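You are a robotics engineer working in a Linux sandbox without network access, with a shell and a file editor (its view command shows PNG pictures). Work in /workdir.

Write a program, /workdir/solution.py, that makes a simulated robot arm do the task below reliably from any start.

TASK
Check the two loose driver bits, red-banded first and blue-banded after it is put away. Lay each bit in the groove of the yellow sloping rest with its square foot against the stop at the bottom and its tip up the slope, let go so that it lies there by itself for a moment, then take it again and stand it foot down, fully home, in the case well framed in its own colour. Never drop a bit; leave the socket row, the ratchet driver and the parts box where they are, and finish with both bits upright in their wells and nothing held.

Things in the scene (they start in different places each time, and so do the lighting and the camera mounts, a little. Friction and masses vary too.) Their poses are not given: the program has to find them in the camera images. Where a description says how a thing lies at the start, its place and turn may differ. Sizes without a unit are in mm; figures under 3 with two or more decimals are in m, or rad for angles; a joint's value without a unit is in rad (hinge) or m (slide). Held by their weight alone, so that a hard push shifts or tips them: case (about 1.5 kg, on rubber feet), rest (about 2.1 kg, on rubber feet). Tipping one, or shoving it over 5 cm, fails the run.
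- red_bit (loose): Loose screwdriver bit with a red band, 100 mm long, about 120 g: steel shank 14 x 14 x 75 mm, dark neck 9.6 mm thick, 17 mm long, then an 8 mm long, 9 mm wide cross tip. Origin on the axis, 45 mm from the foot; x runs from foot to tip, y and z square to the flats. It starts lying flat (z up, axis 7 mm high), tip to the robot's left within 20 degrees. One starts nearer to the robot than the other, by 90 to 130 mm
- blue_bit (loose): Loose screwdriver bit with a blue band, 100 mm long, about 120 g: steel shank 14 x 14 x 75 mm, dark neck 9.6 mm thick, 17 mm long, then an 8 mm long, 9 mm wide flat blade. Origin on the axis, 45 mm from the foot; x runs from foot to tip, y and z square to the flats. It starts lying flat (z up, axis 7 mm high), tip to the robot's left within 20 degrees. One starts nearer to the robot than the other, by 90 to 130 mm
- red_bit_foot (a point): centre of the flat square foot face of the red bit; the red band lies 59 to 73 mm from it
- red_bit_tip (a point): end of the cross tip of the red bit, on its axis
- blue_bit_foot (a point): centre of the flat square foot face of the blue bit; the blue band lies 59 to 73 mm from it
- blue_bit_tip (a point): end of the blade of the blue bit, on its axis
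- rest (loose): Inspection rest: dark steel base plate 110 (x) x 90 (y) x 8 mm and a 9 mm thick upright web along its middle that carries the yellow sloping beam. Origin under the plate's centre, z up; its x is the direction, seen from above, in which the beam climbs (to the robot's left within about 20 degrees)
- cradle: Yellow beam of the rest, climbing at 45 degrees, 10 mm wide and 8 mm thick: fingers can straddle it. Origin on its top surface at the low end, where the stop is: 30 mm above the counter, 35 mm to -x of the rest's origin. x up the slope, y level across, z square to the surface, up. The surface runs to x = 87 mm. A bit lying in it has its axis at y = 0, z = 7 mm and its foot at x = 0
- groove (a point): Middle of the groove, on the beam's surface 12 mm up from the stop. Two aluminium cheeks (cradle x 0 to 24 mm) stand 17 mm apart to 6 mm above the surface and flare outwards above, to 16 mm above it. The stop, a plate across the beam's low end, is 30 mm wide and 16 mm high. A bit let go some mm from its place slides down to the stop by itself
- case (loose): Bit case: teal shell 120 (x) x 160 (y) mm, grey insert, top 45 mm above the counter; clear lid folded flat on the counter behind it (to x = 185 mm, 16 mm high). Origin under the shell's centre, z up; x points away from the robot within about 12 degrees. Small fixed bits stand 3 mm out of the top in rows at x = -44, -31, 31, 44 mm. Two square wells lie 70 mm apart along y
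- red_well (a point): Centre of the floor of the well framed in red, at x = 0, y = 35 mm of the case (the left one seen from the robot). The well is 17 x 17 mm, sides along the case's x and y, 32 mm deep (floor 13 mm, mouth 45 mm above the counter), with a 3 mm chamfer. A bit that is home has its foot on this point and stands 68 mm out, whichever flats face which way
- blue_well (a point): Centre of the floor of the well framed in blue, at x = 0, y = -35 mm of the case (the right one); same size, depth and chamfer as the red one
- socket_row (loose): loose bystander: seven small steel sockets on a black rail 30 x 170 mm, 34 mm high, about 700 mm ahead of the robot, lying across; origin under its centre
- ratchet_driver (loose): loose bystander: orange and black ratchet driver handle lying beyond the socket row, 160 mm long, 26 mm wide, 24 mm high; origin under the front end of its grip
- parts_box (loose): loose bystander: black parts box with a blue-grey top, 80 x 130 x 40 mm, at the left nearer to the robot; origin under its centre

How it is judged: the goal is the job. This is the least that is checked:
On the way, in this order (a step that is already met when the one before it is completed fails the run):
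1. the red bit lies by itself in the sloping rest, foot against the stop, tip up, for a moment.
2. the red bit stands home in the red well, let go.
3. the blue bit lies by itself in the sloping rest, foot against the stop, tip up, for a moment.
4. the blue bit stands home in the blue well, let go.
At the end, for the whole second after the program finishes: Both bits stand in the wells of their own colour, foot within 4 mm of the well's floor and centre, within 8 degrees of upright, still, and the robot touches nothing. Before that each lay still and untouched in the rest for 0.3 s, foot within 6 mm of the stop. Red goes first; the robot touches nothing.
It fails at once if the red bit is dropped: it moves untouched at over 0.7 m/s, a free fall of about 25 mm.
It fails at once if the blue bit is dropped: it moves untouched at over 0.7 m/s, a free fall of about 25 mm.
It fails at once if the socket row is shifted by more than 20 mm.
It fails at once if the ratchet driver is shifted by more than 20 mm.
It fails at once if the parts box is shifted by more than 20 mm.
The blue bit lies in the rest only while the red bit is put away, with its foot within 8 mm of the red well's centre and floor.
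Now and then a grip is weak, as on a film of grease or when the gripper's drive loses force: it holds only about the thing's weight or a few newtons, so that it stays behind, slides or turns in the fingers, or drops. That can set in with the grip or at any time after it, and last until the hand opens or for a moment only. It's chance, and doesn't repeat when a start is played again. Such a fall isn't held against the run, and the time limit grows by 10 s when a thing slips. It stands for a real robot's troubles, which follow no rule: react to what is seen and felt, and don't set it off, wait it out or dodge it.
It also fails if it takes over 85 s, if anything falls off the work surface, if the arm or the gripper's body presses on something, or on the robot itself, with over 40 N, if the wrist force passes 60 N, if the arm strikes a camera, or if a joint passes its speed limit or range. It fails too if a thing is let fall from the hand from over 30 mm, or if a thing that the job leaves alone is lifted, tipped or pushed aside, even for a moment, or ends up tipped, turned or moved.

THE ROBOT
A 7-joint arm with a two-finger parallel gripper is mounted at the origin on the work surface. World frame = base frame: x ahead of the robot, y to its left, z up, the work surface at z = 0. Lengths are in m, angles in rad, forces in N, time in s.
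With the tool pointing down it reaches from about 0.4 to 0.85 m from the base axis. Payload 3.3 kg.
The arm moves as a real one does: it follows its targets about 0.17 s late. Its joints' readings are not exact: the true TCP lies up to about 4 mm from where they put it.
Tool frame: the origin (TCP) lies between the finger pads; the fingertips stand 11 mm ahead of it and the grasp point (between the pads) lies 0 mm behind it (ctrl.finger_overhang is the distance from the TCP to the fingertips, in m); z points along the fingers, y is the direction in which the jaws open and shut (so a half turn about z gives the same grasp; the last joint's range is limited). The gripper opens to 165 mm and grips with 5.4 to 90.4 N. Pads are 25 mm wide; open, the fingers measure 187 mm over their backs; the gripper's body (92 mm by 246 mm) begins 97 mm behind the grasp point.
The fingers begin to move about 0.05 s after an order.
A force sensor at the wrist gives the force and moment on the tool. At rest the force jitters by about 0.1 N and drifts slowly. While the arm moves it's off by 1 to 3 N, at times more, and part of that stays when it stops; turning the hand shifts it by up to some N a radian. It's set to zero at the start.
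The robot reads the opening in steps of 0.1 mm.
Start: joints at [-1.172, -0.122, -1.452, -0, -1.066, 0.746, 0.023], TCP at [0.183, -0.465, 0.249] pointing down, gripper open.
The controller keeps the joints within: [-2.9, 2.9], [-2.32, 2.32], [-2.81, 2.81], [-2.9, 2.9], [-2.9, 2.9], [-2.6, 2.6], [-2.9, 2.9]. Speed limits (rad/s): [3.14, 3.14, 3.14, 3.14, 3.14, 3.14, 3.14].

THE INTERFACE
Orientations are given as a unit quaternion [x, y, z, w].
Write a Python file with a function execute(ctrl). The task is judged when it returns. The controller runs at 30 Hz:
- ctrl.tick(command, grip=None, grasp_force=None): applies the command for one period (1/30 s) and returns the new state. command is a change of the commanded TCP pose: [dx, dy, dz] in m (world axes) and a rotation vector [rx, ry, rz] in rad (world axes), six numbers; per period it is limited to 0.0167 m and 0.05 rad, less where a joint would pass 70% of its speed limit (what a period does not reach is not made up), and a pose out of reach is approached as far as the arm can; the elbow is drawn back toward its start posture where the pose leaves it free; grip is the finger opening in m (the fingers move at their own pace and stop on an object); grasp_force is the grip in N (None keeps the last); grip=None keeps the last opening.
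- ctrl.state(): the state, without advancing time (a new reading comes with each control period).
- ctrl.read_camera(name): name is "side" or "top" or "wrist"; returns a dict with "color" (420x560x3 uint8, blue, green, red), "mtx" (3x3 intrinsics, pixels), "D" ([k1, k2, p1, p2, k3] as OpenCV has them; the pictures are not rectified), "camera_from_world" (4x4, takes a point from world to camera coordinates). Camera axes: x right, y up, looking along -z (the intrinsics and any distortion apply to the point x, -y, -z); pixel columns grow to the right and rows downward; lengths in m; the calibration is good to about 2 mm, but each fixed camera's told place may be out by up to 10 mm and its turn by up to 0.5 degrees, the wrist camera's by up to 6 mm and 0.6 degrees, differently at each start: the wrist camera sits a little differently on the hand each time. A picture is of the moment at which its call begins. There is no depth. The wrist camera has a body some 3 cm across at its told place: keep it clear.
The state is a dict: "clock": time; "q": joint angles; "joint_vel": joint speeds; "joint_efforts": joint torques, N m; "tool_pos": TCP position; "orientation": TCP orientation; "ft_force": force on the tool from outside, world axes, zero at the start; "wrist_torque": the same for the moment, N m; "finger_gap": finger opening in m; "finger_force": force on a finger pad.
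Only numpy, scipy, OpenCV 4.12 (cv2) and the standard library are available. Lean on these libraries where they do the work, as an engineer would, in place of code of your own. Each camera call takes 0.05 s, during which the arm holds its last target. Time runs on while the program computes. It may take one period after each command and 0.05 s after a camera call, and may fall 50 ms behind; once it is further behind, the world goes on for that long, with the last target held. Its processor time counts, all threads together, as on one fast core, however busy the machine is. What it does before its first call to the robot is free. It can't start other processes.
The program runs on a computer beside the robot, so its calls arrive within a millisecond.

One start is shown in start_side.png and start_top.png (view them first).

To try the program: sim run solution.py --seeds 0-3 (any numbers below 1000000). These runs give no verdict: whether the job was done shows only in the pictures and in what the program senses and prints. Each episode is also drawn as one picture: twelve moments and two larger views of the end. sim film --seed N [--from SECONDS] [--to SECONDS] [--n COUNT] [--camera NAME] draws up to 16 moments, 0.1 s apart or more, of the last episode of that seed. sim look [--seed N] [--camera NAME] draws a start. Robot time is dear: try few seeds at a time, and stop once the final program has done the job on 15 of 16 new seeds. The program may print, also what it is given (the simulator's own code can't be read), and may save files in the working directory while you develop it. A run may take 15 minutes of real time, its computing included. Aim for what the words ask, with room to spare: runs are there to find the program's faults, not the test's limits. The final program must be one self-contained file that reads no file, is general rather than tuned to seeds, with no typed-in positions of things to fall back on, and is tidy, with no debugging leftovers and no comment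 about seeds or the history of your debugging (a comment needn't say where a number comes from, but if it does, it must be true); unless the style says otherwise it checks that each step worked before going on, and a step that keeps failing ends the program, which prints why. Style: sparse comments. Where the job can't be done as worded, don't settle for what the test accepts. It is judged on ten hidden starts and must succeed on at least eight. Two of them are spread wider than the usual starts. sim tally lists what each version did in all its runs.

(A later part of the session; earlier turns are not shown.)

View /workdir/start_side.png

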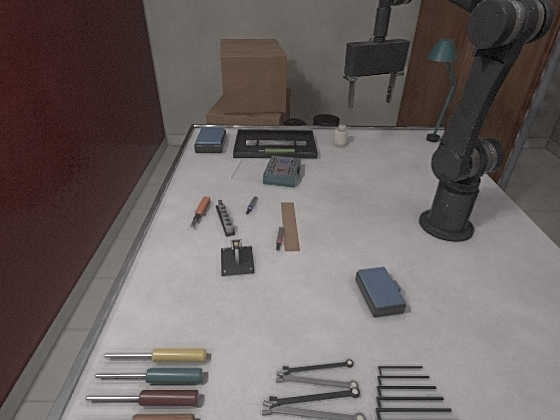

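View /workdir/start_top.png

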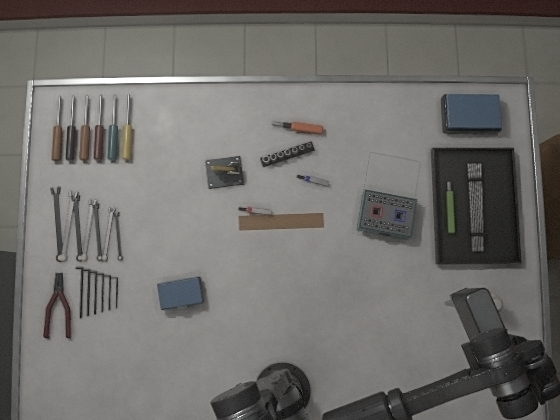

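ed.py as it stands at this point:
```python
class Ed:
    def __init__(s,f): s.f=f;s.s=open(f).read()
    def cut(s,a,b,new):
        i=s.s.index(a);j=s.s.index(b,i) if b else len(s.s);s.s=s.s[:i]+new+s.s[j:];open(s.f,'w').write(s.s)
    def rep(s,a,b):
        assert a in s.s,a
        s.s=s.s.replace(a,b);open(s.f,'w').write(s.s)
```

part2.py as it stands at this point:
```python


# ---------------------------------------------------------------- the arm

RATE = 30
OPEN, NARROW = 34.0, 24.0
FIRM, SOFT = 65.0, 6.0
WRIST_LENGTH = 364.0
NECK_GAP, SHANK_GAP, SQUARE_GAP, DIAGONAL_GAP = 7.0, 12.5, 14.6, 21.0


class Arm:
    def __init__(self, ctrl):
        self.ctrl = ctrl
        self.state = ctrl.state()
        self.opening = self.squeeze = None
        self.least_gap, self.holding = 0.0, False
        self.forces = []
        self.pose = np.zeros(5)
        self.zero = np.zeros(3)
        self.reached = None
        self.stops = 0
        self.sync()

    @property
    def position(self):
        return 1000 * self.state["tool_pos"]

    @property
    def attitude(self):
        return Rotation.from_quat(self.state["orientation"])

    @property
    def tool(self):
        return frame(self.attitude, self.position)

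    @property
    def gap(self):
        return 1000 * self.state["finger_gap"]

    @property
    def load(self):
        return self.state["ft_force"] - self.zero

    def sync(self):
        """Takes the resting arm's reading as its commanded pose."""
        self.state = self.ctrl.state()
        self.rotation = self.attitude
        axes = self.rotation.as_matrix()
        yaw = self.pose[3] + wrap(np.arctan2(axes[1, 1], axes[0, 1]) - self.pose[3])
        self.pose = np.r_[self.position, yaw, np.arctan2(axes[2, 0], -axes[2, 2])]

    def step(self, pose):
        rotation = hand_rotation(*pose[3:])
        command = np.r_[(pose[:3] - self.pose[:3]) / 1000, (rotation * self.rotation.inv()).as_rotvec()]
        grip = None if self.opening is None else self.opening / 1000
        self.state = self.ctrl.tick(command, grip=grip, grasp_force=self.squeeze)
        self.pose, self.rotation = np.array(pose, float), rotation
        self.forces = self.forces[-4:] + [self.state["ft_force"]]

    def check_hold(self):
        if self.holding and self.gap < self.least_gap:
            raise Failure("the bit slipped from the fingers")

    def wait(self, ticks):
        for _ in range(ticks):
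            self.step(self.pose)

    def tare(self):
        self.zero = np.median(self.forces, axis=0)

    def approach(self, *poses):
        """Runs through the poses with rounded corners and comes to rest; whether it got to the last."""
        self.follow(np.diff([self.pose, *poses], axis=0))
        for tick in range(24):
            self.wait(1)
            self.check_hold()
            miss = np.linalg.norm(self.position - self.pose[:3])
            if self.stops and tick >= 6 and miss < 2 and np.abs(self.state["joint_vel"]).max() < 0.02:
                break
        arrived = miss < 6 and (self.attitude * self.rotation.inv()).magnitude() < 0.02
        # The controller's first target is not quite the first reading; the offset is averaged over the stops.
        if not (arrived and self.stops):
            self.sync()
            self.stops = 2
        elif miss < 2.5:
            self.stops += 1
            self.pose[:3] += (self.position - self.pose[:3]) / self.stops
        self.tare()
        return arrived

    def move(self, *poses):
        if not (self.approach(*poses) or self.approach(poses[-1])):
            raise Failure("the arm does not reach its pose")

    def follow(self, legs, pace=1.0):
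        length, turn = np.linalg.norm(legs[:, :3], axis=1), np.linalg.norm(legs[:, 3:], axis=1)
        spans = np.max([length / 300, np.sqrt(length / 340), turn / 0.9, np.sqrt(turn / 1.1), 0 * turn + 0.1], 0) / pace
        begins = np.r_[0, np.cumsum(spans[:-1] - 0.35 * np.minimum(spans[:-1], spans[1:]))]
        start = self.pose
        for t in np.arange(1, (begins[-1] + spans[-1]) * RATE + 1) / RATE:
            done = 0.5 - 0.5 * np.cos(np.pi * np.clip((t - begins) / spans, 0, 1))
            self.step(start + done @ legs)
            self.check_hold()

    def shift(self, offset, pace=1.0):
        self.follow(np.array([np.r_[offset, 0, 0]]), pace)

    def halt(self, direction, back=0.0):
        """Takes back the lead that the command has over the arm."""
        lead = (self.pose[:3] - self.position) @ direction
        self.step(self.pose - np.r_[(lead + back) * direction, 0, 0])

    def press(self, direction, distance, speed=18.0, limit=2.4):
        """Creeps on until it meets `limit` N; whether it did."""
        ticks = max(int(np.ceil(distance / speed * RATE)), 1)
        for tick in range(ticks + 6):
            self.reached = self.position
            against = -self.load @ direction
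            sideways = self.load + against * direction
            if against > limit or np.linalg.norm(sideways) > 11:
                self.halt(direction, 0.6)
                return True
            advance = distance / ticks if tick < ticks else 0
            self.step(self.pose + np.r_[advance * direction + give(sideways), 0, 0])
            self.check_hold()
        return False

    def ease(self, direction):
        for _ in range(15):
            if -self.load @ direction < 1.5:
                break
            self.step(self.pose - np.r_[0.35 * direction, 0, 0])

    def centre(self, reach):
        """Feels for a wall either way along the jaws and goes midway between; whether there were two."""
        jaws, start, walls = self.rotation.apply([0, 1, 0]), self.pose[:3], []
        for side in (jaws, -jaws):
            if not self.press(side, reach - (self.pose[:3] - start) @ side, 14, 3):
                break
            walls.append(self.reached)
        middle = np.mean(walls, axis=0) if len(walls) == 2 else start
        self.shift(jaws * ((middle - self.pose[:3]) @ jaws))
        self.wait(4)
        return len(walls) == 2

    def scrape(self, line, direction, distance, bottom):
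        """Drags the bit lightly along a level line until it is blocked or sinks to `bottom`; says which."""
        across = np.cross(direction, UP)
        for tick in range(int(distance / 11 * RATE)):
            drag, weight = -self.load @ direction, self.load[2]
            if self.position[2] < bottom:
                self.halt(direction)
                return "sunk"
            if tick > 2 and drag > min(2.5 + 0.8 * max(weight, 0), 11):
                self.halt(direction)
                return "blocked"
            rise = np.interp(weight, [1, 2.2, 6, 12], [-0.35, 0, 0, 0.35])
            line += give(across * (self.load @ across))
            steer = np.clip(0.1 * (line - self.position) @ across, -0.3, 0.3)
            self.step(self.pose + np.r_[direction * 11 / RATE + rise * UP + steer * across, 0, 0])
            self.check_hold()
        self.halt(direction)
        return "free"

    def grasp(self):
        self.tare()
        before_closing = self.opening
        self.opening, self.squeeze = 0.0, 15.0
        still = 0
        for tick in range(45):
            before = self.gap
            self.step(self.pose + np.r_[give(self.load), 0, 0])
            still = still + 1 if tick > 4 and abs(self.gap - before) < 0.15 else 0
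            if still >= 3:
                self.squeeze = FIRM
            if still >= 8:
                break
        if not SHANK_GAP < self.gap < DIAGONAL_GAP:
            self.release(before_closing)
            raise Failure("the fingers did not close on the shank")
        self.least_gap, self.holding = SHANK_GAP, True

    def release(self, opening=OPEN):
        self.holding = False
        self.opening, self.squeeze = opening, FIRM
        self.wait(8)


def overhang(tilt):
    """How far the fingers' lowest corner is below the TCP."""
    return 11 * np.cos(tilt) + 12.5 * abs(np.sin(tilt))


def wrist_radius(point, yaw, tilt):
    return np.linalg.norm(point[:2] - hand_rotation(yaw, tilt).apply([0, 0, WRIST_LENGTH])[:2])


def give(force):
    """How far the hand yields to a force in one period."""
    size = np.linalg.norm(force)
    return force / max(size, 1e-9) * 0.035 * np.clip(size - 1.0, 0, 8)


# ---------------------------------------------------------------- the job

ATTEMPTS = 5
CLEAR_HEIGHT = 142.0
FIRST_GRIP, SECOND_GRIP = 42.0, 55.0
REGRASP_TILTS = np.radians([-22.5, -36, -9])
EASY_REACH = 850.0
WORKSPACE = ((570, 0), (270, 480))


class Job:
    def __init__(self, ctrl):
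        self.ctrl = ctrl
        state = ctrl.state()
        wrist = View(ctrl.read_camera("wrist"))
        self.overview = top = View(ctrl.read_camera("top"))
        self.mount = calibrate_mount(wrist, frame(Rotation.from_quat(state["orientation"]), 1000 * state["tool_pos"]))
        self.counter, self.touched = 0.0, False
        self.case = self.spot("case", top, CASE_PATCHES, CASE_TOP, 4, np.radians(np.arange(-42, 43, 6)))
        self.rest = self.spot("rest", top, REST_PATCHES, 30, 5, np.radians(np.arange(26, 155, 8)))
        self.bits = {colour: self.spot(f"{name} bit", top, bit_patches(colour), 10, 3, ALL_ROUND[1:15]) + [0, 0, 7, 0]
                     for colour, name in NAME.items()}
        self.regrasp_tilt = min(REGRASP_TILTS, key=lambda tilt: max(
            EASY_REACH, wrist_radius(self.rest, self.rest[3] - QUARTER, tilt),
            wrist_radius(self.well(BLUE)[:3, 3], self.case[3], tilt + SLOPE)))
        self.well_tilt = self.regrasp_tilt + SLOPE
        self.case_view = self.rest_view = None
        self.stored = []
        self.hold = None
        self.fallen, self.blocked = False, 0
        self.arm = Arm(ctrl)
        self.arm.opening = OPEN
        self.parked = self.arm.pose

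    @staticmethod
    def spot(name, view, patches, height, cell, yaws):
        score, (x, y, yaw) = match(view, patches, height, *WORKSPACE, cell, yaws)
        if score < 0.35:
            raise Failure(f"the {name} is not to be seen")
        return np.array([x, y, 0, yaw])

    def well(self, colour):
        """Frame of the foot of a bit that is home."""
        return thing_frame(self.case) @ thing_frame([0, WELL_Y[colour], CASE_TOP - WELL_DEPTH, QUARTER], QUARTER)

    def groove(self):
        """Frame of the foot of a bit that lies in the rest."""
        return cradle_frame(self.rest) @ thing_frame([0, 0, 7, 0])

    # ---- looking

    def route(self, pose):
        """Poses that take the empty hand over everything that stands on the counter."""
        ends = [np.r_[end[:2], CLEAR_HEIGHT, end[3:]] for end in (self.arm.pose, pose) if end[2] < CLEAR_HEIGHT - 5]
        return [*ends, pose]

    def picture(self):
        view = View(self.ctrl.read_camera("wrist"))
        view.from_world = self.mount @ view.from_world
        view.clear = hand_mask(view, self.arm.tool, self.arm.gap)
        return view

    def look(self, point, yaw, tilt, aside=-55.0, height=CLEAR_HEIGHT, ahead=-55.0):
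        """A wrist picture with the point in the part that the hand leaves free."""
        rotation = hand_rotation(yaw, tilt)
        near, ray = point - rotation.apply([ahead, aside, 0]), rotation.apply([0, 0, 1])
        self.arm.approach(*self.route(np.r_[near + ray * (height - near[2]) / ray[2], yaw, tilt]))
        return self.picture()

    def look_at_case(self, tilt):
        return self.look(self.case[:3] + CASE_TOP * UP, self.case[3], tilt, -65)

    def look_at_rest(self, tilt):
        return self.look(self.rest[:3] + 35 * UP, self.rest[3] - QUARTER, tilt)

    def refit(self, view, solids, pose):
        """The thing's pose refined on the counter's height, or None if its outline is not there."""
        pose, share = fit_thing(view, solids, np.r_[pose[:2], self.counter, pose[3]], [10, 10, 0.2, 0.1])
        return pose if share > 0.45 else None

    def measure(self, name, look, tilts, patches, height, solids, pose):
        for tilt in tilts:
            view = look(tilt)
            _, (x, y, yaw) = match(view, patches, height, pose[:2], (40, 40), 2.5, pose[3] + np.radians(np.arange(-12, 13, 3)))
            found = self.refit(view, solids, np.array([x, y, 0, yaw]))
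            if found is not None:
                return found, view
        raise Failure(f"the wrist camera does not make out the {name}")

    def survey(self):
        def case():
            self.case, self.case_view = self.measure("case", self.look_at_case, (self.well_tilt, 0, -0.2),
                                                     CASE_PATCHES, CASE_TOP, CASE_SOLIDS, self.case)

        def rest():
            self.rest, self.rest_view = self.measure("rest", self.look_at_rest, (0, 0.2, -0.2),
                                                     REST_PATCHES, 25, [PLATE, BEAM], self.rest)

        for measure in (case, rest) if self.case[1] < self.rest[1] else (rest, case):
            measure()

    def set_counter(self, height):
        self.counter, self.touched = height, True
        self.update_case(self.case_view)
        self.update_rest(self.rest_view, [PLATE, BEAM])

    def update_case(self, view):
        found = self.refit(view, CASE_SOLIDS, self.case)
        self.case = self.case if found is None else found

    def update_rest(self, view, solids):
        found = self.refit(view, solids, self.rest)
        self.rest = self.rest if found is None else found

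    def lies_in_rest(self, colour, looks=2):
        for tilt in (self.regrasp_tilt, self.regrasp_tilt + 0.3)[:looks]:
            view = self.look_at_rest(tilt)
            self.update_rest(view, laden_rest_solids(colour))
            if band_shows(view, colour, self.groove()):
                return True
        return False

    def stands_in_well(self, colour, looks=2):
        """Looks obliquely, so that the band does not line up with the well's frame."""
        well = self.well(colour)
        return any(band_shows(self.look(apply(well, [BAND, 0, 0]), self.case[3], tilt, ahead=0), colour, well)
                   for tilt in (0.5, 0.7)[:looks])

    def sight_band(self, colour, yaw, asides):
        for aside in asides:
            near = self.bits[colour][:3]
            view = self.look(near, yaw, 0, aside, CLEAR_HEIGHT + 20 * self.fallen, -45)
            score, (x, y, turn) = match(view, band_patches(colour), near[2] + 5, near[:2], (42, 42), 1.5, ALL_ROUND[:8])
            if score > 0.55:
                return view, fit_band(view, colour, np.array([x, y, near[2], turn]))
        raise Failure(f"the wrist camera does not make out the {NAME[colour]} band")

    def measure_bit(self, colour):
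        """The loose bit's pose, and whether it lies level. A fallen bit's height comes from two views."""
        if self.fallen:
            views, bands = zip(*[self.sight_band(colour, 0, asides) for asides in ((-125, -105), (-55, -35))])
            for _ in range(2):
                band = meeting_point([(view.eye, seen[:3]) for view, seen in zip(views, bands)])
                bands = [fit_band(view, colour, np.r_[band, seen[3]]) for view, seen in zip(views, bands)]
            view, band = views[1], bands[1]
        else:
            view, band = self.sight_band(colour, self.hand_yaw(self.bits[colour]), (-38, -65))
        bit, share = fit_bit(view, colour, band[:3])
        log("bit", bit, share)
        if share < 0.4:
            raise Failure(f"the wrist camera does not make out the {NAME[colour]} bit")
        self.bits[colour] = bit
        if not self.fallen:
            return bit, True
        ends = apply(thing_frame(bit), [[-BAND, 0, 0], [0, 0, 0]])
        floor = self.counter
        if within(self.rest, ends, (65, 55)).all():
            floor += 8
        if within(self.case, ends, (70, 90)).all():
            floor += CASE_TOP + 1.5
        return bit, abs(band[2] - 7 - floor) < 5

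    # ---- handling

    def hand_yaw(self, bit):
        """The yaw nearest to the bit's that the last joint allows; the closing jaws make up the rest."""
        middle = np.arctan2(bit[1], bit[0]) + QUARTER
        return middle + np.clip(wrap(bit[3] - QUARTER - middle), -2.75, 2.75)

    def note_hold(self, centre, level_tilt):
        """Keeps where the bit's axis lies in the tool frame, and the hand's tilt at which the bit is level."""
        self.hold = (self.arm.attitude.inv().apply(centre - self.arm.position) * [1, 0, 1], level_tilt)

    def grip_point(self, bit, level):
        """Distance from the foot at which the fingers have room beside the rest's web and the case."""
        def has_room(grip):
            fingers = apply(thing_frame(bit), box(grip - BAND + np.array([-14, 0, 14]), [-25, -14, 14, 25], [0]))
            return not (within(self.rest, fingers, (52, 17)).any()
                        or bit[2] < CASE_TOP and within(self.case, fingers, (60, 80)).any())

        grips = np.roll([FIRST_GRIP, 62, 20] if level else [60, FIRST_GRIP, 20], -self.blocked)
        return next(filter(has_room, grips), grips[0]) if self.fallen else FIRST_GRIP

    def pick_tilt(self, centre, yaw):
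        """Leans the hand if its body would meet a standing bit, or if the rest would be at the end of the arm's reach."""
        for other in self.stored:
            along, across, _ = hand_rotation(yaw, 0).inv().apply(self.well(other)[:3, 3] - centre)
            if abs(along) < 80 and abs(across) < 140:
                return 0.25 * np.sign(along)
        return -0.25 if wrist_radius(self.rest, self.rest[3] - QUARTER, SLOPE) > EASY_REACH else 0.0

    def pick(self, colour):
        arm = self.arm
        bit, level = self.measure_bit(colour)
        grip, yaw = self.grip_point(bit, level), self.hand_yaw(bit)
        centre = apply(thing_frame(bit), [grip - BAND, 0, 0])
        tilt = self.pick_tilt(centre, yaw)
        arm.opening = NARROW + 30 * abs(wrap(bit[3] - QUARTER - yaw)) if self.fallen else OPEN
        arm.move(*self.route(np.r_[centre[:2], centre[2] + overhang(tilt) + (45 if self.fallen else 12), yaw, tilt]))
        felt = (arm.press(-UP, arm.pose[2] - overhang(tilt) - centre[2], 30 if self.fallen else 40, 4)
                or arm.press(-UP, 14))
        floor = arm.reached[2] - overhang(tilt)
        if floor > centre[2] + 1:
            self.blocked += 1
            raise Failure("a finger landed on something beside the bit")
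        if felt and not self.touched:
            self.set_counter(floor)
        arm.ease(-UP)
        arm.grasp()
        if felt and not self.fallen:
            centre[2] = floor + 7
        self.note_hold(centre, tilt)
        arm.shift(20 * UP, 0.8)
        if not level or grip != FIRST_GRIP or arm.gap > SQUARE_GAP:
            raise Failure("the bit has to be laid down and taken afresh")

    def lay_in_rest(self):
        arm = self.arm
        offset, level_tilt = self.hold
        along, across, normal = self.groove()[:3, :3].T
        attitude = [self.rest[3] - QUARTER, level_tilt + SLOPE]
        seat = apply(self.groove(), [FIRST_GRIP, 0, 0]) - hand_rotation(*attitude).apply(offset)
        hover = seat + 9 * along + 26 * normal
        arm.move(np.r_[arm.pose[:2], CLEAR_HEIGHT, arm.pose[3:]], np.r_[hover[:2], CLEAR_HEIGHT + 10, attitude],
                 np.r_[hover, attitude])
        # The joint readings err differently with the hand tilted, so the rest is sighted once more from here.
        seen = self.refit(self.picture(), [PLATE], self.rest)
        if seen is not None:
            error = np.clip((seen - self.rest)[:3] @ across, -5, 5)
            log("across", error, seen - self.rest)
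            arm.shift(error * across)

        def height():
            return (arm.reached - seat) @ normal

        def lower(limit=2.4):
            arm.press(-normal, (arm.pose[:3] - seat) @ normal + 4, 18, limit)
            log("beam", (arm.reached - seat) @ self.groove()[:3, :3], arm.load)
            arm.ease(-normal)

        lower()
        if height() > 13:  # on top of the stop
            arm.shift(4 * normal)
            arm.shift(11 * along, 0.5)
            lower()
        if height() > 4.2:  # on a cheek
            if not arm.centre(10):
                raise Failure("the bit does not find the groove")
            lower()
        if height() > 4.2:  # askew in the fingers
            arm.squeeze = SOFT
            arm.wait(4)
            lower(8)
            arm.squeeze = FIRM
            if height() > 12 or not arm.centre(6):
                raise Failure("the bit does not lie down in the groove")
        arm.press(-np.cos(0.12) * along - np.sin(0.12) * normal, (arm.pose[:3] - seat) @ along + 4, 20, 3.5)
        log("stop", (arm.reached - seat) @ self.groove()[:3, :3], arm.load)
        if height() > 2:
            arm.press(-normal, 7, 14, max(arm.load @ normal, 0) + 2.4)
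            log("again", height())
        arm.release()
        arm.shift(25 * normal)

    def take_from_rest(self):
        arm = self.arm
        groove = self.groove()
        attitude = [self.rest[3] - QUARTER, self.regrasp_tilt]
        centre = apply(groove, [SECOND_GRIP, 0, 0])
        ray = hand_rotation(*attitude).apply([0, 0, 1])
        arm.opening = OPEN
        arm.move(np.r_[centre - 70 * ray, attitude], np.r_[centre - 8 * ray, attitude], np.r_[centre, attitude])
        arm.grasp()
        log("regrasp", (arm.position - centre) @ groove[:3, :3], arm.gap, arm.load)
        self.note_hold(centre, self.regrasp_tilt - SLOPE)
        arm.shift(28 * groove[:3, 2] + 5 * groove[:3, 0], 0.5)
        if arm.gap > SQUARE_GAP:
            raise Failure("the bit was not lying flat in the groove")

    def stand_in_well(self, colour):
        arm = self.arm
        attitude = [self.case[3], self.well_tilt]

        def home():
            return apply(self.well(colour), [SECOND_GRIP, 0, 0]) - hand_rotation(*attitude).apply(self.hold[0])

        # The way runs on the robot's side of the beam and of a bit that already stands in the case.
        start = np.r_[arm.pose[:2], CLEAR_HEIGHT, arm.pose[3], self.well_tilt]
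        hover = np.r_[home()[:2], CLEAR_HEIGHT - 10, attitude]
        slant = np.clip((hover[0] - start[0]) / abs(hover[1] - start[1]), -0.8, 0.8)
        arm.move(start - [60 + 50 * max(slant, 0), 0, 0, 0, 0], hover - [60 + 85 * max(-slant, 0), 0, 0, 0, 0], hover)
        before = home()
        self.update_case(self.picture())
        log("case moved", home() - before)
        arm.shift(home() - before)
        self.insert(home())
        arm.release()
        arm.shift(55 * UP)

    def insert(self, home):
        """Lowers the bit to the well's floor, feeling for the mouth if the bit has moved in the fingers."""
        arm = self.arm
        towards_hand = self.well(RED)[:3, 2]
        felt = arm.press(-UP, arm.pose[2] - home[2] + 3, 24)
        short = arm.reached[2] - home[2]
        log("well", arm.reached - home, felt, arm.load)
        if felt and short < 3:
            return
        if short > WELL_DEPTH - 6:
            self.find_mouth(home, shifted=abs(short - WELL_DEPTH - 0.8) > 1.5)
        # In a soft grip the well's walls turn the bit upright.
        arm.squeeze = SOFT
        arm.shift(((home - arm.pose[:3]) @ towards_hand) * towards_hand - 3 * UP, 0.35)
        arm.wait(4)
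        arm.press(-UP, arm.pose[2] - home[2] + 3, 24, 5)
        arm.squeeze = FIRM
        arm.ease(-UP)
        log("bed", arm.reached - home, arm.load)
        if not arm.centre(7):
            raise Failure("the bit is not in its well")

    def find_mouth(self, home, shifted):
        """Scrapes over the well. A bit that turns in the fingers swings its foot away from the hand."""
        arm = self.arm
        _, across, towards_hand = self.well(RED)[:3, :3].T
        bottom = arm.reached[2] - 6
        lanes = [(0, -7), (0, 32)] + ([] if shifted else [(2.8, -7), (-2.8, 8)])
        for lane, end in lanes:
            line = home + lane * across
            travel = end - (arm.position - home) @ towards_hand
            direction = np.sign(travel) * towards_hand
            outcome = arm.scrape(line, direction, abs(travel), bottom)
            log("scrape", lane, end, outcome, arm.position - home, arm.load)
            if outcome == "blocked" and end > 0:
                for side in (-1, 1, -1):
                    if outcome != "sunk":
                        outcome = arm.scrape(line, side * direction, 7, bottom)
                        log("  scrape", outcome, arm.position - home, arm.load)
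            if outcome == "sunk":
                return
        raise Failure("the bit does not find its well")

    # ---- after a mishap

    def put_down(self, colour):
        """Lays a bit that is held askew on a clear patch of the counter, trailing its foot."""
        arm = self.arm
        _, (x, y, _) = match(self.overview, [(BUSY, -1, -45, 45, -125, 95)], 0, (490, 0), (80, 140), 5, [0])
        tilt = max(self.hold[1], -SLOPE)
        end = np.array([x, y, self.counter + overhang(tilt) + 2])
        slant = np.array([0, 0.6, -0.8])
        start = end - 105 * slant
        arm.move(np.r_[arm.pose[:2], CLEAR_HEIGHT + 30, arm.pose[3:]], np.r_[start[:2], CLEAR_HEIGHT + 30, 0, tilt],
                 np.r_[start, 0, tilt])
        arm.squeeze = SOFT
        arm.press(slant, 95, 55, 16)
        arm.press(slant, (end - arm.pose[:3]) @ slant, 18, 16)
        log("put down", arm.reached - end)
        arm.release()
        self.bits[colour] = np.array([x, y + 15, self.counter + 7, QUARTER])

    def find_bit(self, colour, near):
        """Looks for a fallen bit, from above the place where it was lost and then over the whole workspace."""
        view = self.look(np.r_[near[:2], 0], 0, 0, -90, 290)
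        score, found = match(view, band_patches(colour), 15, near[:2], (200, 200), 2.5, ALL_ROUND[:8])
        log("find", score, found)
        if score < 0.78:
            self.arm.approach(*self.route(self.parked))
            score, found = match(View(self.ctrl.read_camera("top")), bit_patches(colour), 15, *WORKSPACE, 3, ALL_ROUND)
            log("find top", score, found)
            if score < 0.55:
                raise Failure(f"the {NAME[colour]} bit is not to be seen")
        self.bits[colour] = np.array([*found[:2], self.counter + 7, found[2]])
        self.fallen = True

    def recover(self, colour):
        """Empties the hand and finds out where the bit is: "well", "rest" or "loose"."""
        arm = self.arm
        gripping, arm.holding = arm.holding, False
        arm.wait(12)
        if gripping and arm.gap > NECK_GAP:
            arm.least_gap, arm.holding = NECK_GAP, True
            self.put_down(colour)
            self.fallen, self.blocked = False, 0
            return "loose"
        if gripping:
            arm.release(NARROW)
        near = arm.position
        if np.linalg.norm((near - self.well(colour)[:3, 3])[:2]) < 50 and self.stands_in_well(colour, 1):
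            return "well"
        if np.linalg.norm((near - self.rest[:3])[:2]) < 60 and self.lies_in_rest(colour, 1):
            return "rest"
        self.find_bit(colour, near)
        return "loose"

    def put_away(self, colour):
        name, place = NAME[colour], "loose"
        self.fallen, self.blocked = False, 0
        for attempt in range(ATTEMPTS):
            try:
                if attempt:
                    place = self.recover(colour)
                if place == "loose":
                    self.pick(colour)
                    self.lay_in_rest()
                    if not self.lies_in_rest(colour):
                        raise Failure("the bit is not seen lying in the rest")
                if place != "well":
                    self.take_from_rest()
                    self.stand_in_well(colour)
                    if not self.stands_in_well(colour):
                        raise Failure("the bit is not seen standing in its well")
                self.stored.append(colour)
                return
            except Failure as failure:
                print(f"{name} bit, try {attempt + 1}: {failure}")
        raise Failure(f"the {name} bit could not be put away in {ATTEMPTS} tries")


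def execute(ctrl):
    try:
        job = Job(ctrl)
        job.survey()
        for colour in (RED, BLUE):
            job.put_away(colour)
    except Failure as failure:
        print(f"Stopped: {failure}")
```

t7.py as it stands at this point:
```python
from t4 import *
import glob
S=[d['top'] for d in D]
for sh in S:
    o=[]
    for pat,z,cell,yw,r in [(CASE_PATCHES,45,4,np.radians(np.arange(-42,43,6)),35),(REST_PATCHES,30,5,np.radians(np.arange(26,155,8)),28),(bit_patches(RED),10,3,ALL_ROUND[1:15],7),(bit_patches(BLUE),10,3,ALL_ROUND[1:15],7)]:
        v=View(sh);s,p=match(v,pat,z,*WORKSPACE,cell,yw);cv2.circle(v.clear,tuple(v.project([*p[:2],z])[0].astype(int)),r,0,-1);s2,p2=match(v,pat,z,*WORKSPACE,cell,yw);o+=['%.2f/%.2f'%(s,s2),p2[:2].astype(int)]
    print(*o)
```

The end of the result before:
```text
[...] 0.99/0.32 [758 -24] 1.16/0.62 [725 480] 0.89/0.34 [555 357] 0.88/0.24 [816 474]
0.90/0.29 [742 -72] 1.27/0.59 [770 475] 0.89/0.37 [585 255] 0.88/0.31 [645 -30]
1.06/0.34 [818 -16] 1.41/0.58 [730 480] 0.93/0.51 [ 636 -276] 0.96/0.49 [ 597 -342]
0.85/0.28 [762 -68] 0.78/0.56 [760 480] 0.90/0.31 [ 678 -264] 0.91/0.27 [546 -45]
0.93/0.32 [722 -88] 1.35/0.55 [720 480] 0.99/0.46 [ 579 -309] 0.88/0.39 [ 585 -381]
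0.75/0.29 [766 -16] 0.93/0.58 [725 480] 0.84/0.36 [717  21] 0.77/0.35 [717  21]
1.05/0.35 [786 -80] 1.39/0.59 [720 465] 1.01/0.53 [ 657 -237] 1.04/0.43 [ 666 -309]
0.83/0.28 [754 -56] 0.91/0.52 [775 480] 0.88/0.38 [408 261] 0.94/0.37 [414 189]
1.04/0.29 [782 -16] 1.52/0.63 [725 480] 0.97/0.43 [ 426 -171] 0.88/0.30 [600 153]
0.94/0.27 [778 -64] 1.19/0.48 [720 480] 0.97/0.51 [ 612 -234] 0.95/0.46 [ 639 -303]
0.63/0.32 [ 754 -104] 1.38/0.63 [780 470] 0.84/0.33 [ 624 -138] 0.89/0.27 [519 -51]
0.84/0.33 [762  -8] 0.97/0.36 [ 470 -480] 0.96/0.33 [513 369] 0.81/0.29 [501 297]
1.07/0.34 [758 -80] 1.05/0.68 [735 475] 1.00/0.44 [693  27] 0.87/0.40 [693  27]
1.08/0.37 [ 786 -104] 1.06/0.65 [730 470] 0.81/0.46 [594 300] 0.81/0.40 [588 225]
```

```bash
cd /workdir; python3 - <<'E'
from ed import *
e=Ed('part2.py')
e.rep('self.overview = top = View(ctrl.read_camera("top"))','self.overview = top = self.top_picture()')
e.rep('View(self.ctrl.read_camera("top")), bit_patches','self.top_picture(), bit_patches')
e.rep('''    def picture(self):''','''    def top_picture(self):
        """What lies beyond the arm's reach is blanked."""
        view = View(self.ctrl.read_camera("top"))
        rim = [[EASY_REACH * np.cos(angle), EASY_REACH * np.sin(angle), 0] for angle in ALL_ROUND]
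        view.clear = cv2.fillPoly(0 * view.clear, [np.int32(view.project(rim))], 1)
        return view

    def picture(self):''')
e.rep('''        print(f"Stopped: {failure}")''','''        print(f"Stopped: {failure}")
    else:
        print("Both bits stand in their wells.")''')
E
cat part1.py part2.py | grep -v '^ *log(' > solution.py
sed -i 's/v=View(sh);s,p/v=Job.top_picture(type("A",(),{"ctrl":type("B",(),{"read_camera":lambda s,n:sh})()})());s,p/' t7.py; python3 t7.py | cut -c20-48 | paste - - -; sed -n '/the arm$/,$p' solution.py; awk 'length>120' solution.py | wc -l
```

```text
 1.16/0.42 [ 630 -480] 0.98/0	 1.33/0.43 [ 640 -470] 0.93/0	 0.98/0.45 [ 630 -480] 1.10/0
 1.14/0.46 [725   0] 0.88/0.4	 1.10/0.44 [ 630 -480] 0.89/0	 1.42/0.46 [ 630 -480] 1.03/0
 0.91/0.34 [ 615 -480] 0.89/0	 1.26/0.41 [ 630 -480] 0.96/0	 1.24/0.39 [ 630 -480] 1.00/0
 1.12/0.43 [ 630 -480] 1.03/0	 1.16/0.43 [ 630 -480] 0.89/0	 1.27/0.53 [690 470] 0.89/0.3
 1.41/0.34 [ 590 -480] 0.93/0	 0.78/0.40 [ 630 -480] 0.90/0	 1.35/0.43 [490  90] 0.99/0.5
 0.93/0.31 [750  40] 0.84/0.3	 1.39/0.48 [700 455] 1.01/0.5	 0.91/0.41 [ 630 -480] 0.88/0
 1.52/0.42 [ 630 -480] 0.97/0	 1.19/0.39 [ 615 -480] 0.97/0	4] 1.38/0.34 [700 455] 0.84/0
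 0.97/0.47 [ 620 -480] 0.96/0	 1.05/0.40 [ 630 -480] 1.00/0	4] 1.06/0.31 [ 615 -480] 0.81
# ---------------------------------------------------------------- the arm

RATE = 30
OPEN, NARROW = 34.0, 24.0
FIRM, SOFT = 65.0, 6.0
WRIST_LENGTH = 364.0
NECK_GAP, SHANK_GAP, SQUARE_GAP, DIAGONAL_GAP = 7.0, 12.5, 14.6, 21.0


class Arm:
    def __init__(self, ctrl):
        self.ctrl = ctrl
        self.state = ctrl.state()
        self.opening = self.squeeze = None
        self.least_gap, self.holding = 0.0, False
        self.forces = []
        self.pose = np.zeros(5)
        self.zero = np.zeros(3)
        self.reached = None
        self.stops = 0
        self.sync()

    @property
    def position(self):
        return 1000 * self.state["tool_pos"]

    @property
    def attitude(self):
        return Rotation.from_quat(self.state["orientation"])

    @property
    def tool(self):
        return frame(self.attitude, self.position)

    @property
    def gap(self):
        return 1000 * self.state["finger_gap"]

    @property
    def load(self):
        return self.state["ft_force"] - self.zero

    def sync(self):
        """Takes the resting arm's reading as its commanded pose."""
        self.state = self.ctrl.state()
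        self.rotation = self.attitude
        axes = self.rotation.as_matrix()
        yaw = self.pose[3] + wrap(np.arctan2(axes[1, 1], axes[0, 1]) - self.pose[3])
        self.pose = np.r_[self.position, yaw, np.arctan2(axes[2, 0], -axes[2, 2])]

    def step(self, pose):
        rotation = hand_rotation(*pose[3:])
        command = np.r_[(pose[:3] - self.pose[:3]) / 1000, (rotation * self.rotation.inv()).as_rotvec()]
        grip = None if self.opening is None else self.opening / 1000
        self.state = self.ctrl.tick(command, grip=grip, grasp_force=self.squeeze)
        self.pose, self.rotation = np.array(pose, float), rotation
        self.forces = self.forces[-4:] + [self.state["ft_force"]]

    def check_hold(self):
        if self.holding and self.gap < self.least_gap:
            raise Failure("the bit slipped from the fingers")

    def wait(self, ticks):
        for _ in range(ticks):
            self.step(self.pose)

    def tare(self):
        self.zero = np.median(self.forces, axis=0)

    def approach(self, *poses):
        """Runs through the poses with rounded corners and comes to rest; whether it got to the last."""
        self.follow(np.diff([self.pose, *poses], axis=0))
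        for tick in range(24):
            self.wait(1)
            self.check_hold()
            miss = np.linalg.norm(self.position - self.pose[:3])
            if self.stops and tick >= 6 and miss < 2 and np.abs(self.state["joint_vel"]).max() < 0.02:
                break
        arrived = miss < 6 and (self.attitude * self.rotation.inv()).magnitude() < 0.02
        # The controller's first target is not quite the first reading; the offset is averaged over the stops.
        if not (arrived and self.stops):
            self.sync()
            self.stops = 2
        elif miss < 2.5:
            self.stops += 1
            self.pose[:3] += (self.position - self.pose[:3]) / self.stops
        self.tare()
        return arrived

    def move(self, *poses):
        if not (self.approach(*poses) or self.approach(poses[-1])):
            raise Failure("the arm does not reach its pose")

    def follow(self, legs, pace=1.0):
        length, turn = np.linalg.norm(legs[:, :3], axis=1), np.linalg.norm(legs[:, 3:], axis=1)
        spans = np.max([length / 300, np.sqrt(length / 340), turn / 0.9, np.sqrt(turn / 1.1), 0 * turn + 0.1], 0) / pace
        begins = np.r_[0, np.cumsum(spans[:-1] - 0.35 * np.minimum(spans[:-1], spans[1:]))]
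        start = self.pose
        for t in np.arange(1, (begins[-1] + spans[-1]) * RATE + 1) / RATE:
            done = 0.5 - 0.5 * np.cos(np.pi * np.clip((t - begins) / spans, 0, 1))
            self.step(start + done @ legs)
            self.check_hold()

    def shift(self, offset, pace=1.0):
        self.follow(np.array([np.r_[offset, 0, 0]]), pace)

    def halt(self, direction, back=0.0):
        """Takes back the lead that the command has over the arm."""
        lead = (self.pose[:3] - self.position) @ direction
        self.step(self.pose - np.r_[(lead + back) * direction, 0, 0])

    def press(self, direction, distance, speed=18.0, limit=2.4):
        """Creeps on until it meets `limit` N; whether it did."""
        ticks = max(int(np.ceil(distance / speed * RATE)), 1)
        for tick in range(ticks + 6):
            self.reached = self.position
            against = -self.load @ direction
            sideways = self.load + against * direction
            if against > limit or np.linalg.norm(sideways) > 11:
                self.halt(direction, 0.6)
                return True
            advance = distance / ticks if tick < ticks else 0
            self.step(self.pose + np.r_[advance * direction + give(sideways), 0, 0])
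            self.check_hold()
        return False

    def ease(self, direction):
        for _ in range(15):
            if -self.load @ direction < 1.5:
                break
            self.step(self.pose - np.r_[0.35 * direction, 0, 0])

    def centre(self, reach):
        """Feels for a wall either way along the jaws and goes midway between; whether there were two."""
        jaws, start, walls = self.rotation.apply([0, 1, 0]), self.pose[:3], []
        for side in (jaws, -jaws):
            if not self.press(side, reach - (self.pose[:3] - start) @ side, 14, 3):
                break
            walls.append(self.reached)
        middle = np.mean(walls, axis=0) if len(walls) == 2 else start
        self.shift(jaws * ((middle - self.pose[:3]) @ jaws))
        self.wait(4)
        return len(walls) == 2

    def scrape(self, line, direction, distance, bottom):
        """Drags the bit lightly along a level line until it is blocked or sinks to `bottom`; says which."""
        across = np.cross(direction, UP)
        for tick in range(int(distance / 11 * RATE)):
            drag, weight = -self.load @ direction, self.load[2]
            if self.position[2] < bottom:
                self.halt(direction)
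                return "sunk"
            if tick > 2 and drag > min(2.5 + 0.8 * max(weight, 0), 11):
                self.halt(direction)
                return "blocked"
            rise = np.interp(weight, [1, 2.2, 6, 12], [-0.35, 0, 0, 0.35])
            line += give(across * (self.load @ across))
            steer = np.clip(0.1 * (line - self.position) @ across, -0.3, 0.3)
            self.step(self.pose + np.r_[direction * 11 / RATE + rise * UP + steer * across, 0, 0])
            self.check_hold()
        self.halt(direction)
        return "free"

    def grasp(self):
        self.tare()
        before_closing = self.opening
        self.opening, self.squeeze = 0.0, 15.0
        still = 0
        for tick in range(45):
            before = self.gap
            self.step(self.pose + np.r_[give(self.load), 0, 0])
            still = still + 1 if tick > 4 and abs(self.gap - before) < 0.15 else 0
            if still >= 3:
                self.squeeze = FIRM
            if still >= 8:
                break
        if not SHANK_GAP < self.gap < DIAGONAL_GAP:
            self.release(before_closing)
            raise Failure("the fingers did not close on the shank")
        self.least_gap, self.holding = SHANK_GAP, True

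    def release(self, opening=OPEN):
        self.holding = False
        self.opening, self.squeeze = opening, FIRM
        self.wait(8)


def overhang(tilt):
    """How far the fingers' lowest corner is below the TCP."""
    return 11 * np.cos(tilt) + 12.5 * abs(np.sin(tilt))


def wrist_radius(point, yaw, tilt):
    return np.linalg.norm(point[:2] - hand_rotation(yaw, tilt).apply([0, 0, WRIST_LENGTH])[:2])


def give(force):
    """How far the hand yields to a force in one period."""
    size = np.linalg.norm(force)
    return force / max(size, 1e-9) * 0.035 * np.clip(size - 1.0, 0, 8)


# ---------------------------------------------------------------- the job

ATTEMPTS = 5
CLEAR_HEIGHT = 142.0
FIRST_GRIP, SECOND_GRIP = 42.0, 55.0
REGRASP_TILTS = np.radians([-22.5, -36, -9])
EASY_REACH = 850.0
WORKSPACE = ((570, 0), (270, 480))


class Job:
    def __init__(self, ctrl):
        self.ctrl = ctrl
        state = ctrl.state()
        wrist = View(ctrl.read_camera("wrist"))
        self.overview = top = self.top_picture()
        self.mount = calibrate_mount(wrist, frame(Rotation.from_quat(state["orientation"]), 1000 * state["tool_pos"]))
        self.counter, self.touched = 0.0, False
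        self.case = self.spot("case", top, CASE_PATCHES, CASE_TOP, 4, np.radians(np.arange(-42, 43, 6)))
        self.rest = self.spot("rest", top, REST_PATCHES, 30, 5, np.radians(np.arange(26, 155, 8)))
        self.bits = {colour: self.spot(f"{name} bit", top, bit_patches(colour), 10, 3, ALL_ROUND[1:15]) + [0, 0, 7, 0]
                     for colour, name in NAME.items()}
        self.regrasp_tilt = min(REGRASP_TILTS, key=lambda tilt: max(
            EASY_REACH, wrist_radius(self.rest, self.rest[3] - QUARTER, tilt),
            wrist_radius(self.well(BLUE)[:3, 3], self.case[3], tilt + SLOPE)))
        self.well_tilt = self.regrasp_tilt + SLOPE
        self.case_view = self.rest_view = None
        self.stored = []
        self.hold = None
        self.fallen, self.blocked = False, 0
        self.arm = Arm(ctrl)
        self.arm.opening = OPEN
        self.parked = self.arm.pose

    @staticmethod
    def spot(name, view, patches, height, cell, yaws):
        score, (x, y, yaw) = match(view, patches, height, *WORKSPACE, cell, yaws)
        if score < 0.35:
            raise Failure(f"the {name} is not to be seen")
        return np.array([x, y, 0, yaw])

    def well(self, colour):
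        """Frame of the foot of a bit that is home."""
        return thing_frame(self.case) @ thing_frame([0, WELL_Y[colour], CASE_TOP - WELL_DEPTH, QUARTER], QUARTER)

    def groove(self):
        """Frame of the foot of a bit that lies in the rest."""
        return cradle_frame(self.rest) @ thing_frame([0, 0, 7, 0])

    # ---- looking

    def route(self, pose):
        """Poses that take the empty hand over everything that stands on the counter."""
        ends = [np.r_[end[:2], CLEAR_HEIGHT, end[3:]] for end in (self.arm.pose, pose) if end[2] < CLEAR_HEIGHT - 5]
        return [*ends, pose]

    def top_picture(self):
        """What lies beyond the arm's reach is blanked."""
        view = View(self.ctrl.read_camera("top"))
        rim = [[EASY_REACH * np.cos(angle), EASY_REACH * np.sin(angle), 0] for angle in ALL_ROUND]
        view.clear = cv2.fillPoly(0 * view.clear, [np.int32(view.project(rim))], 1)
        return view

    def picture(self):
        view = View(self.ctrl.read_camera("wrist"))
        view.from_world = self.mount @ view.from_world
        view.clear = hand_mask(view, self.arm.tool, self.arm.gap)
        return view

    def look(self, point, yaw, tilt, aside=-55.0, height=CLEAR_HEIGHT, ahead=-55.0):
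        """A wrist picture with the point in the part that the hand leaves free."""
        rotation = hand_rotation(yaw, tilt)
        near, ray = point - rotation.apply([ahead, aside, 0]), rotation.apply([0, 0, 1])
        self.arm.approach(*self.route(np.r_[near + ray * (height - near[2]) / ray[2], yaw, tilt]))
        return self.picture()

    def look_at_case(self, tilt):
        return self.look(self.case[:3] + CASE_TOP * UP, self.case[3], tilt, -65)

    def look_at_rest(self, tilt):
        return self.look(self.rest[:3] + 35 * UP, self.rest[3] - QUARTER, tilt)

    def refit(self, view, solids, pose):
        """The thing's pose refined on the counter's height, or None if its outline is not there."""
        pose, share = fit_thing(view, solids, np.r_[pose[:2], self.counter, pose[3]], [10, 10, 0.2, 0.1])
        return pose if share > 0.45 else None

    def measure(self, name, look, tilts, patches, height, solids, pose):
        for tilt in tilts:
            view = look(tilt)
            _, (x, y, yaw) = match(view, patches, height, pose[:2], (40, 40), 2.5, pose[3] + np.radians(np.arange(-12, 13, 3)))
            found = self.refit(view, solids, np.array([x, y, 0, yaw]))
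            if found is not None:
                return found, view
        raise Failure(f"the wrist camera does not make out the {name}")

    def survey(self):
        def case():
            self.case, self.case_view = self.measure("case", self.look_at_case, (self.well_tilt, 0, -0.2),
                                                     CASE_PATCHES, CASE_TOP, CASE_SOLIDS, self.case)

        def rest():
            self.rest, self.rest_view = self.measure("rest", self.look_at_rest, (0, 0.2, -0.2),
                                                     REST_PATCHES, 25, [PLATE, BEAM], self.rest)

        for measure in (case, rest) if self.case[1] < self.rest[1] else (rest, case):
            measure()

    def set_counter(self, height):
        self.counter, self.touched = height, True
        self.update_case(self.case_view)
        self.update_rest(self.rest_view, [PLATE, BEAM])

    def update_case(self, view):
        found = self.refit(view, CASE_SOLIDS, self.case)
        self.case = self.case if found is None else found

    def update_rest(self, view, solids):
        found = self.refit(view, solids, self.rest)
        self.rest = self.rest if found is None else found

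    def lies_in_rest(self, colour, looks=2):
        for tilt in (self.regrasp_tilt, self.regrasp_tilt + 0.3)[:looks]:
            view = self.look_at_rest(tilt)
            self.update_rest(view, laden_rest_solids(colour))
            if band_shows(view, colour, self.groove()):
                return True
        return False

    def stands_in_well(self, colour, looks=2):
        """Looks obliquely, so that the band does not line up with the well's frame."""
        well = self.well(colour)
        return any(band_shows(self.look(apply(well, [BAND, 0, 0]), self.case[3], tilt, ahead=0), colour, well)
                   for tilt in (0.5, 0.7)[:looks])

    def sight_band(self, colour, yaw, asides):
        for aside in asides:
            near = self.bits[colour][:3]
            view = self.look(near, yaw, 0, aside, CLEAR_HEIGHT + 20 * self.fallen, -45)
            score, (x, y, turn) = match(view, band_patches(colour), near[2] + 5, near[:2], (42, 42), 1.5, ALL_ROUND[:8])
            if score > 0.55:
                return view, fit_band(view, colour, np.array([x, y, near[2], turn]))
        raise Failure(f"the wrist camera does not make out the {NAME[colour]} band")

    def measure_bit(self, colour):
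        """The loose bit's pose, and whether it lies level. A fallen bit's height comes from two views."""
        if self.fallen:
            views, bands = zip(*[self.sight_band(colour, 0, asides) for asides in ((-125, -105), (-55, -35))])
            for _ in range(2):
                band = meeting_point([(view.eye, seen[:3]) for view, seen in zip(views, bands)])
                bands = [fit_band(view, colour, np.r_[band, seen[3]]) for view, seen in zip(views, bands)]
            view, band = views[1], bands[1]
        else:
            view, band = self.sight_band(colour, self.hand_yaw(self.bits[colour]), (-38, -65))
        bit, share = fit_bit(view, colour, band[:3])
        if share < 0.4:
            raise Failure(f"the wrist camera does not make out the {NAME[colour]} bit")
        self.bits[colour] = bit
        if not self.fallen:
            return bit, True
        ends = apply(thing_frame(bit), [[-BAND, 0, 0], [0, 0, 0]])
        floor = self.counter
        if within(self.rest, ends, (65, 55)).all():
            floor += 8
        if within(self.case, ends, (70, 90)).all():
            floor += CASE_TOP + 1.5
        return bit, abs(band[2] - 7 - floor) < 5

    # ---- handling

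    def hand_yaw(self, bit):
        """The yaw nearest to the bit's that the last joint allows; the closing jaws make up the rest."""
        middle = np.arctan2(bit[1], bit[0]) + QUARTER
        return middle + np.clip(wrap(bit[3] - QUARTER - middle), -2.75, 2.75)

    def note_hold(self, centre, level_tilt):
        """Keeps where the bit's axis lies in the tool frame, and the hand's tilt at which the bit is level."""
        self.hold = (self.arm.attitude.inv().apply(centre - self.arm.position) * [1, 0, 1], level_tilt)

    def grip_point(self, bit, level):
        """Distance from the foot at which the fingers have room beside the rest's web and the case."""
        def has_room(grip):
            fingers = apply(thing_frame(bit), box(grip - BAND + np.array([-14, 0, 14]), [-25, -14, 14, 25], [0]))
            return not (within(self.rest, fingers, (52, 17)).any()
                        or bit[2] < CASE_TOP and within(self.case, fingers, (60, 80)).any())

        grips = np.roll([FIRST_GRIP, 62, 20] if level else [60, FIRST_GRIP, 20], -self.blocked)
        return next(filter(has_room, grips), grips[0]) if self.fallen else FIRST_GRIP

    def pick_tilt(self, centre, yaw):
        """Leans the hand if its body would meet a standing bit, or if the rest would be at the end of the arm's reach."""
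        for other in self.stored:
            along, across, _ = hand_rotation(yaw, 0).inv().apply(self.well(other)[:3, 3] - centre)
            if abs(along) < 80 and abs(across) < 140:
                return 0.25 * np.sign(along)
        return -0.25 if wrist_radius(self.rest, self.rest[3] - QUARTER, SLOPE) > EASY_REACH else 0.0

    def pick(self, colour):
        arm = self.arm
        bit, level = self.measure_bit(colour)
        grip, yaw = self.grip_point(bit, level), self.hand_yaw(bit)
        centre = apply(thing_frame(bit), [grip - BAND, 0, 0])
        tilt = self.pick_tilt(centre, yaw)
        arm.opening = NARROW + 30 * abs(wrap(bit[3] - QUARTER - yaw)) if self.fallen else OPEN
        arm.move(*self.route(np.r_[centre[:2], centre[2] + overhang(tilt) + (45 if self.fallen else 12), yaw, tilt]))
        felt = (arm.press(-UP, arm.pose[2] - overhang(tilt) - centre[2], 30 if self.fallen else 40, 4)
                or arm.press(-UP, 14))
        floor = arm.reached[2] - overhang(tilt)
        if floor > centre[2] + 1:
            self.blocked += 1
            raise Failure("a finger landed on something beside the bit")
        if felt and not self.touched:
            self.set_counter(floor)
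        arm.ease(-UP)
        arm.grasp()
        if felt and not self.fallen:
            centre[2] = floor + 7
        self.note_hold(centre, tilt)
        arm.shift(20 * UP, 0.8)
        if not level or grip != FIRST_GRIP or arm.gap > SQUARE_GAP:
            raise Failure("the bit has to be laid down and taken afresh")

    def lay_in_rest(self):
        arm = self.arm
        offset, level_tilt = self.hold
        along, across, normal = self.groove()[:3, :3].T
        attitude = [self.rest[3] - QUARTER, level_tilt + SLOPE]
        seat = apply(self.groove(), [FIRST_GRIP, 0, 0]) - hand_rotation(*attitude).apply(offset)
        hover = seat + 9 * along + 26 * normal
        arm.move(np.r_[arm.pose[:2], CLEAR_HEIGHT, arm.pose[3:]], np.r_[hover[:2], CLEAR_HEIGHT + 10, attitude],
                 np.r_[hover, attitude])
        # The joint readings err differently with the hand tilted, so the rest is sighted once more from here.
        seen = self.refit(self.picture(), [PLATE], self.rest)
        if seen is not None:
            error = np.clip((seen - self.rest)[:3] @ across, -5, 5)
            arm.shift(error * across)

        def height():
            return (arm.reached - seat) @ normal

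        def lower(limit=2.4):
            arm.press(-normal, (arm.pose[:3] - seat) @ normal + 4, 18, limit)
            arm.ease(-normal)

        lower()
        if height() > 13:  # on top of the stop
            arm.shift(4 * normal)
            arm.shift(11 * along, 0.5)
            lower()
        if height() > 4.2:  # on a cheek
            if not arm.centre(10):
                raise Failure("the bit does not find the groove")
            lower()
        if height() > 4.2:  # askew in the fingers
            arm.squeeze = SOFT
            arm.wait(4)
            lower(8)
            arm.squeeze = FIRM
            if height() > 12 or not arm.centre(6):
                raise Failure("the bit does not lie down in the groove")
        arm.press(-np.cos(0.12) * along - np.sin(0.12) * normal, (arm.pose[:3] - seat) @ along + 4, 20, 3.5)
        if height() > 2:
            arm.press(-normal, 7, 14, max(arm.load @ normal, 0) + 2.4)
        arm.release()
        arm.shift(25 * normal)

    def take_from_rest(self):
        arm = self.arm
        groove = self.groove()
        attitude = [self.rest[3] - QUARTER, self.regrasp_tilt]
        centre = apply(groove, [SECOND_GRIP, 0, 0])
        ray = hand_rotation(*attitude).apply([0, 0, 1])
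        arm.opening = OPEN
        arm.move(np.r_[centre - 70 * ray, attitude], np.r_[centre - 8 * ray, attitude], np.r_[centre, attitude])
        arm.grasp()
        self.note_hold(centre, self.regrasp_tilt - SLOPE)
        arm.shift(28 * groove[:3, 2] + 5 * groove[:3, 0], 0.5)
        if arm.gap > SQUARE_GAP:
            raise Failure("the bit was not lying flat in the groove")

    def stand_in_well(self, colour):
        arm = self.arm
        attitude = [self.case[3], self.well_tilt]

        def home():
            return apply(self.well(colour), [SECOND_GRIP, 0, 0]) - hand_rotation(*attitude).apply(self.hold[0])

        # The way runs on the robot's side of the beam and of a bit that already stands in the case.
        start = np.r_[arm.pose[:2], CLEAR_HEIGHT, arm.pose[3], self.well_tilt]
        hover = np.r_[home()[:2], CLEAR_HEIGHT - 10, attitude]
        slant = np.clip((hover[0] - start[0]) / abs(hover[1] - start[1]), -0.8, 0.8)
        arm.move(start - [60 + 50 * max(slant, 0), 0, 0, 0, 0], hover - [60 + 85 * max(-slant, 0), 0, 0, 0, 0], hover)
        before = home()
        self.update_case(self.picture())
        arm.shift(home() - before)
        self.insert(home())
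        arm.release()
        arm.shift(55 * UP)

    def insert(self, home):
        """Lowers the bit to the well's floor, feeling for the mouth if the bit has moved in the fingers."""
        arm = self.arm
        towards_hand = self.well(RED)[:3, 2]
        felt = arm.press(-UP, arm.pose[2] - home[2] + 3, 24)
        short = arm.reached[2] - home[2]
        if felt and short < 3:
            return
        if short > WELL_DEPTH - 6:
            self.find_mouth(home, shifted=abs(short - WELL_DEPTH - 0.8) > 1.5)
        # In a soft grip the well's walls turn the bit upright.
        arm.squeeze = SOFT
        arm.shift(((home - arm.pose[:3]) @ towards_hand) * towards_hand - 3 * UP, 0.35)
        arm.wait(4)
        arm.press(-UP, arm.pose[2] - home[2] + 3, 24, 5)
        arm.squeeze = FIRM
        arm.ease(-UP)
        if not arm.centre(7):
            raise Failure("the bit is not in its well")

    def find_mouth(self, home, shifted):
        """Scrapes over the well. A bit that turns in the fingers swings its foot away from the hand."""
        arm = self.arm
        _, across, towards_hand = self.well(RED)[:3, :3].T
        bottom = arm.reached[2] - 6
        lanes = [(0, -7), (0, 32)] + ([] if shifted else [(2.8, -7), (-2.8, 8)])
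        for lane, end in lanes:
            line = home + lane * across
            travel = end - (arm.position - home) @ towards_hand
            direction = np.sign(travel) * towards_hand
            outcome = arm.scrape(line, direction, abs(travel), bottom)
            if outcome == "blocked" and end > 0:
                for side in (-1, 1, -1):
                    if outcome != "sunk":
                        outcome = arm.scrape(line, side * direction, 7, bottom)
            if outcome == "sunk":
                return
        raise Failure("the bit does not find its well")

    # ---- after a mishap

    def put_down(self, colour):
        """Lays a bit that is held askew on a clear patch of the counter, trailing its foot."""
        arm = self.arm
        _, (x, y, _) = match(self.overview, [(BUSY, -1, -45, 45, -125, 95)], 0, (490, 0), (80, 140), 5, [0])
        tilt = max(self.hold[1], -SLOPE)
        end = np.array([x, y, self.counter + overhang(tilt) + 2])
        slant = np.array([0, 0.6, -0.8])
        start = end - 105 * slant
        arm.move(np.r_[arm.pose[:2], CLEAR_HEIGHT + 30, arm.pose[3:]], np.r_[start[:2], CLEAR_HEIGHT + 30, 0, tilt],
                 np.r_[start, 0, tilt])
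        arm.squeeze = SOFT
        arm.press(slant, 95, 55, 16)
        arm.press(slant, (end - arm.pose[:3]) @ slant, 18, 16)
        arm.release()
        self.bits[colour] = np.array([x, y + 15, self.counter + 7, QUARTER])

    def find_bit(self, colour, near):
        """Looks for a fallen bit, from above the place where it was lost and then over the whole workspace."""
        view = self.look(np.r_[near[:2], 0], 0, 0, -90, 290)
        score, found = match(view, band_patches(colour), 15, near[:2], (200, 200), 2.5, ALL_ROUND[:8])
        if score < 0.78:
            self.arm.approach(*self.route(self.parked))
            score, found = match(self.top_picture(), bit_patches(colour), 15, *WORKSPACE, 3, ALL_ROUND)
            if score < 0.55:
                raise Failure(f"the {NAME[colour]} bit is not to be seen")
        self.bits[colour] = np.array([*found[:2], self.counter + 7, found[2]])
        self.fallen = True

    def recover(self, colour):
        """Empties the hand and finds out where the bit is: "well", "rest" or "loose"."""
        arm = self.arm
        gripping, arm.holding = arm.holding, False
        arm.wait(12)
        if gripping and arm.gap > NECK_GAP:
            arm.least_gap, arm.holding = NECK_GAP, True
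            self.put_down(colour)
            self.fallen, self.blocked = False, 0
            return "loose"
        if gripping:
            arm.release(NARROW)
        near = arm.position
        if np.linalg.norm((near - self.well(colour)[:3, 3])[:2]) < 50 and self.stands_in_well(colour, 1):
            return "well"
        if np.linalg.norm((near - self.rest[:3])[:2]) < 60 and self.lies_in_rest(colour, 1):
            return "rest"
        self.find_bit(colour, near)
        return "loose"

    def put_away(self, colour):
        name, place = NAME[colour], "loose"
        self.fallen, self.blocked = False, 0
        for attempt in range(ATTEMPTS):
            try:
                if attempt:
                    place = self.recover(colour)
                if place == "loose":
                    self.pick(colour)
                    self.lay_in_rest()
                    if not self.lies_in_rest(colour):
                        raise Failure("the bit is not seen lying in the rest")
                if place != "well":
                    self.take_from_rest()
                    self.stand_in_well(colour)
                    if not self.stands_in_well(colour):
                        raise Failure("the bit is not seen standing in its well")
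                self.stored.append(colour)
                return
            except Failure as failure:
                print(f"{name} bit, try {attempt + 1}: {failure}")
        raise Failure(f"the {name} bit could not be put away in {ATTEMPTS} tries")


def execute(ctrl):
    try:
        job = Job(ctrl)
        job.survey()
        for colour in (RED, BLUE):
            job.put_away(colour)
    except Failure as failure:
        print(f"Stopped: {failure}")
    else:
        print("Both bits stand in their wells.")
2
```

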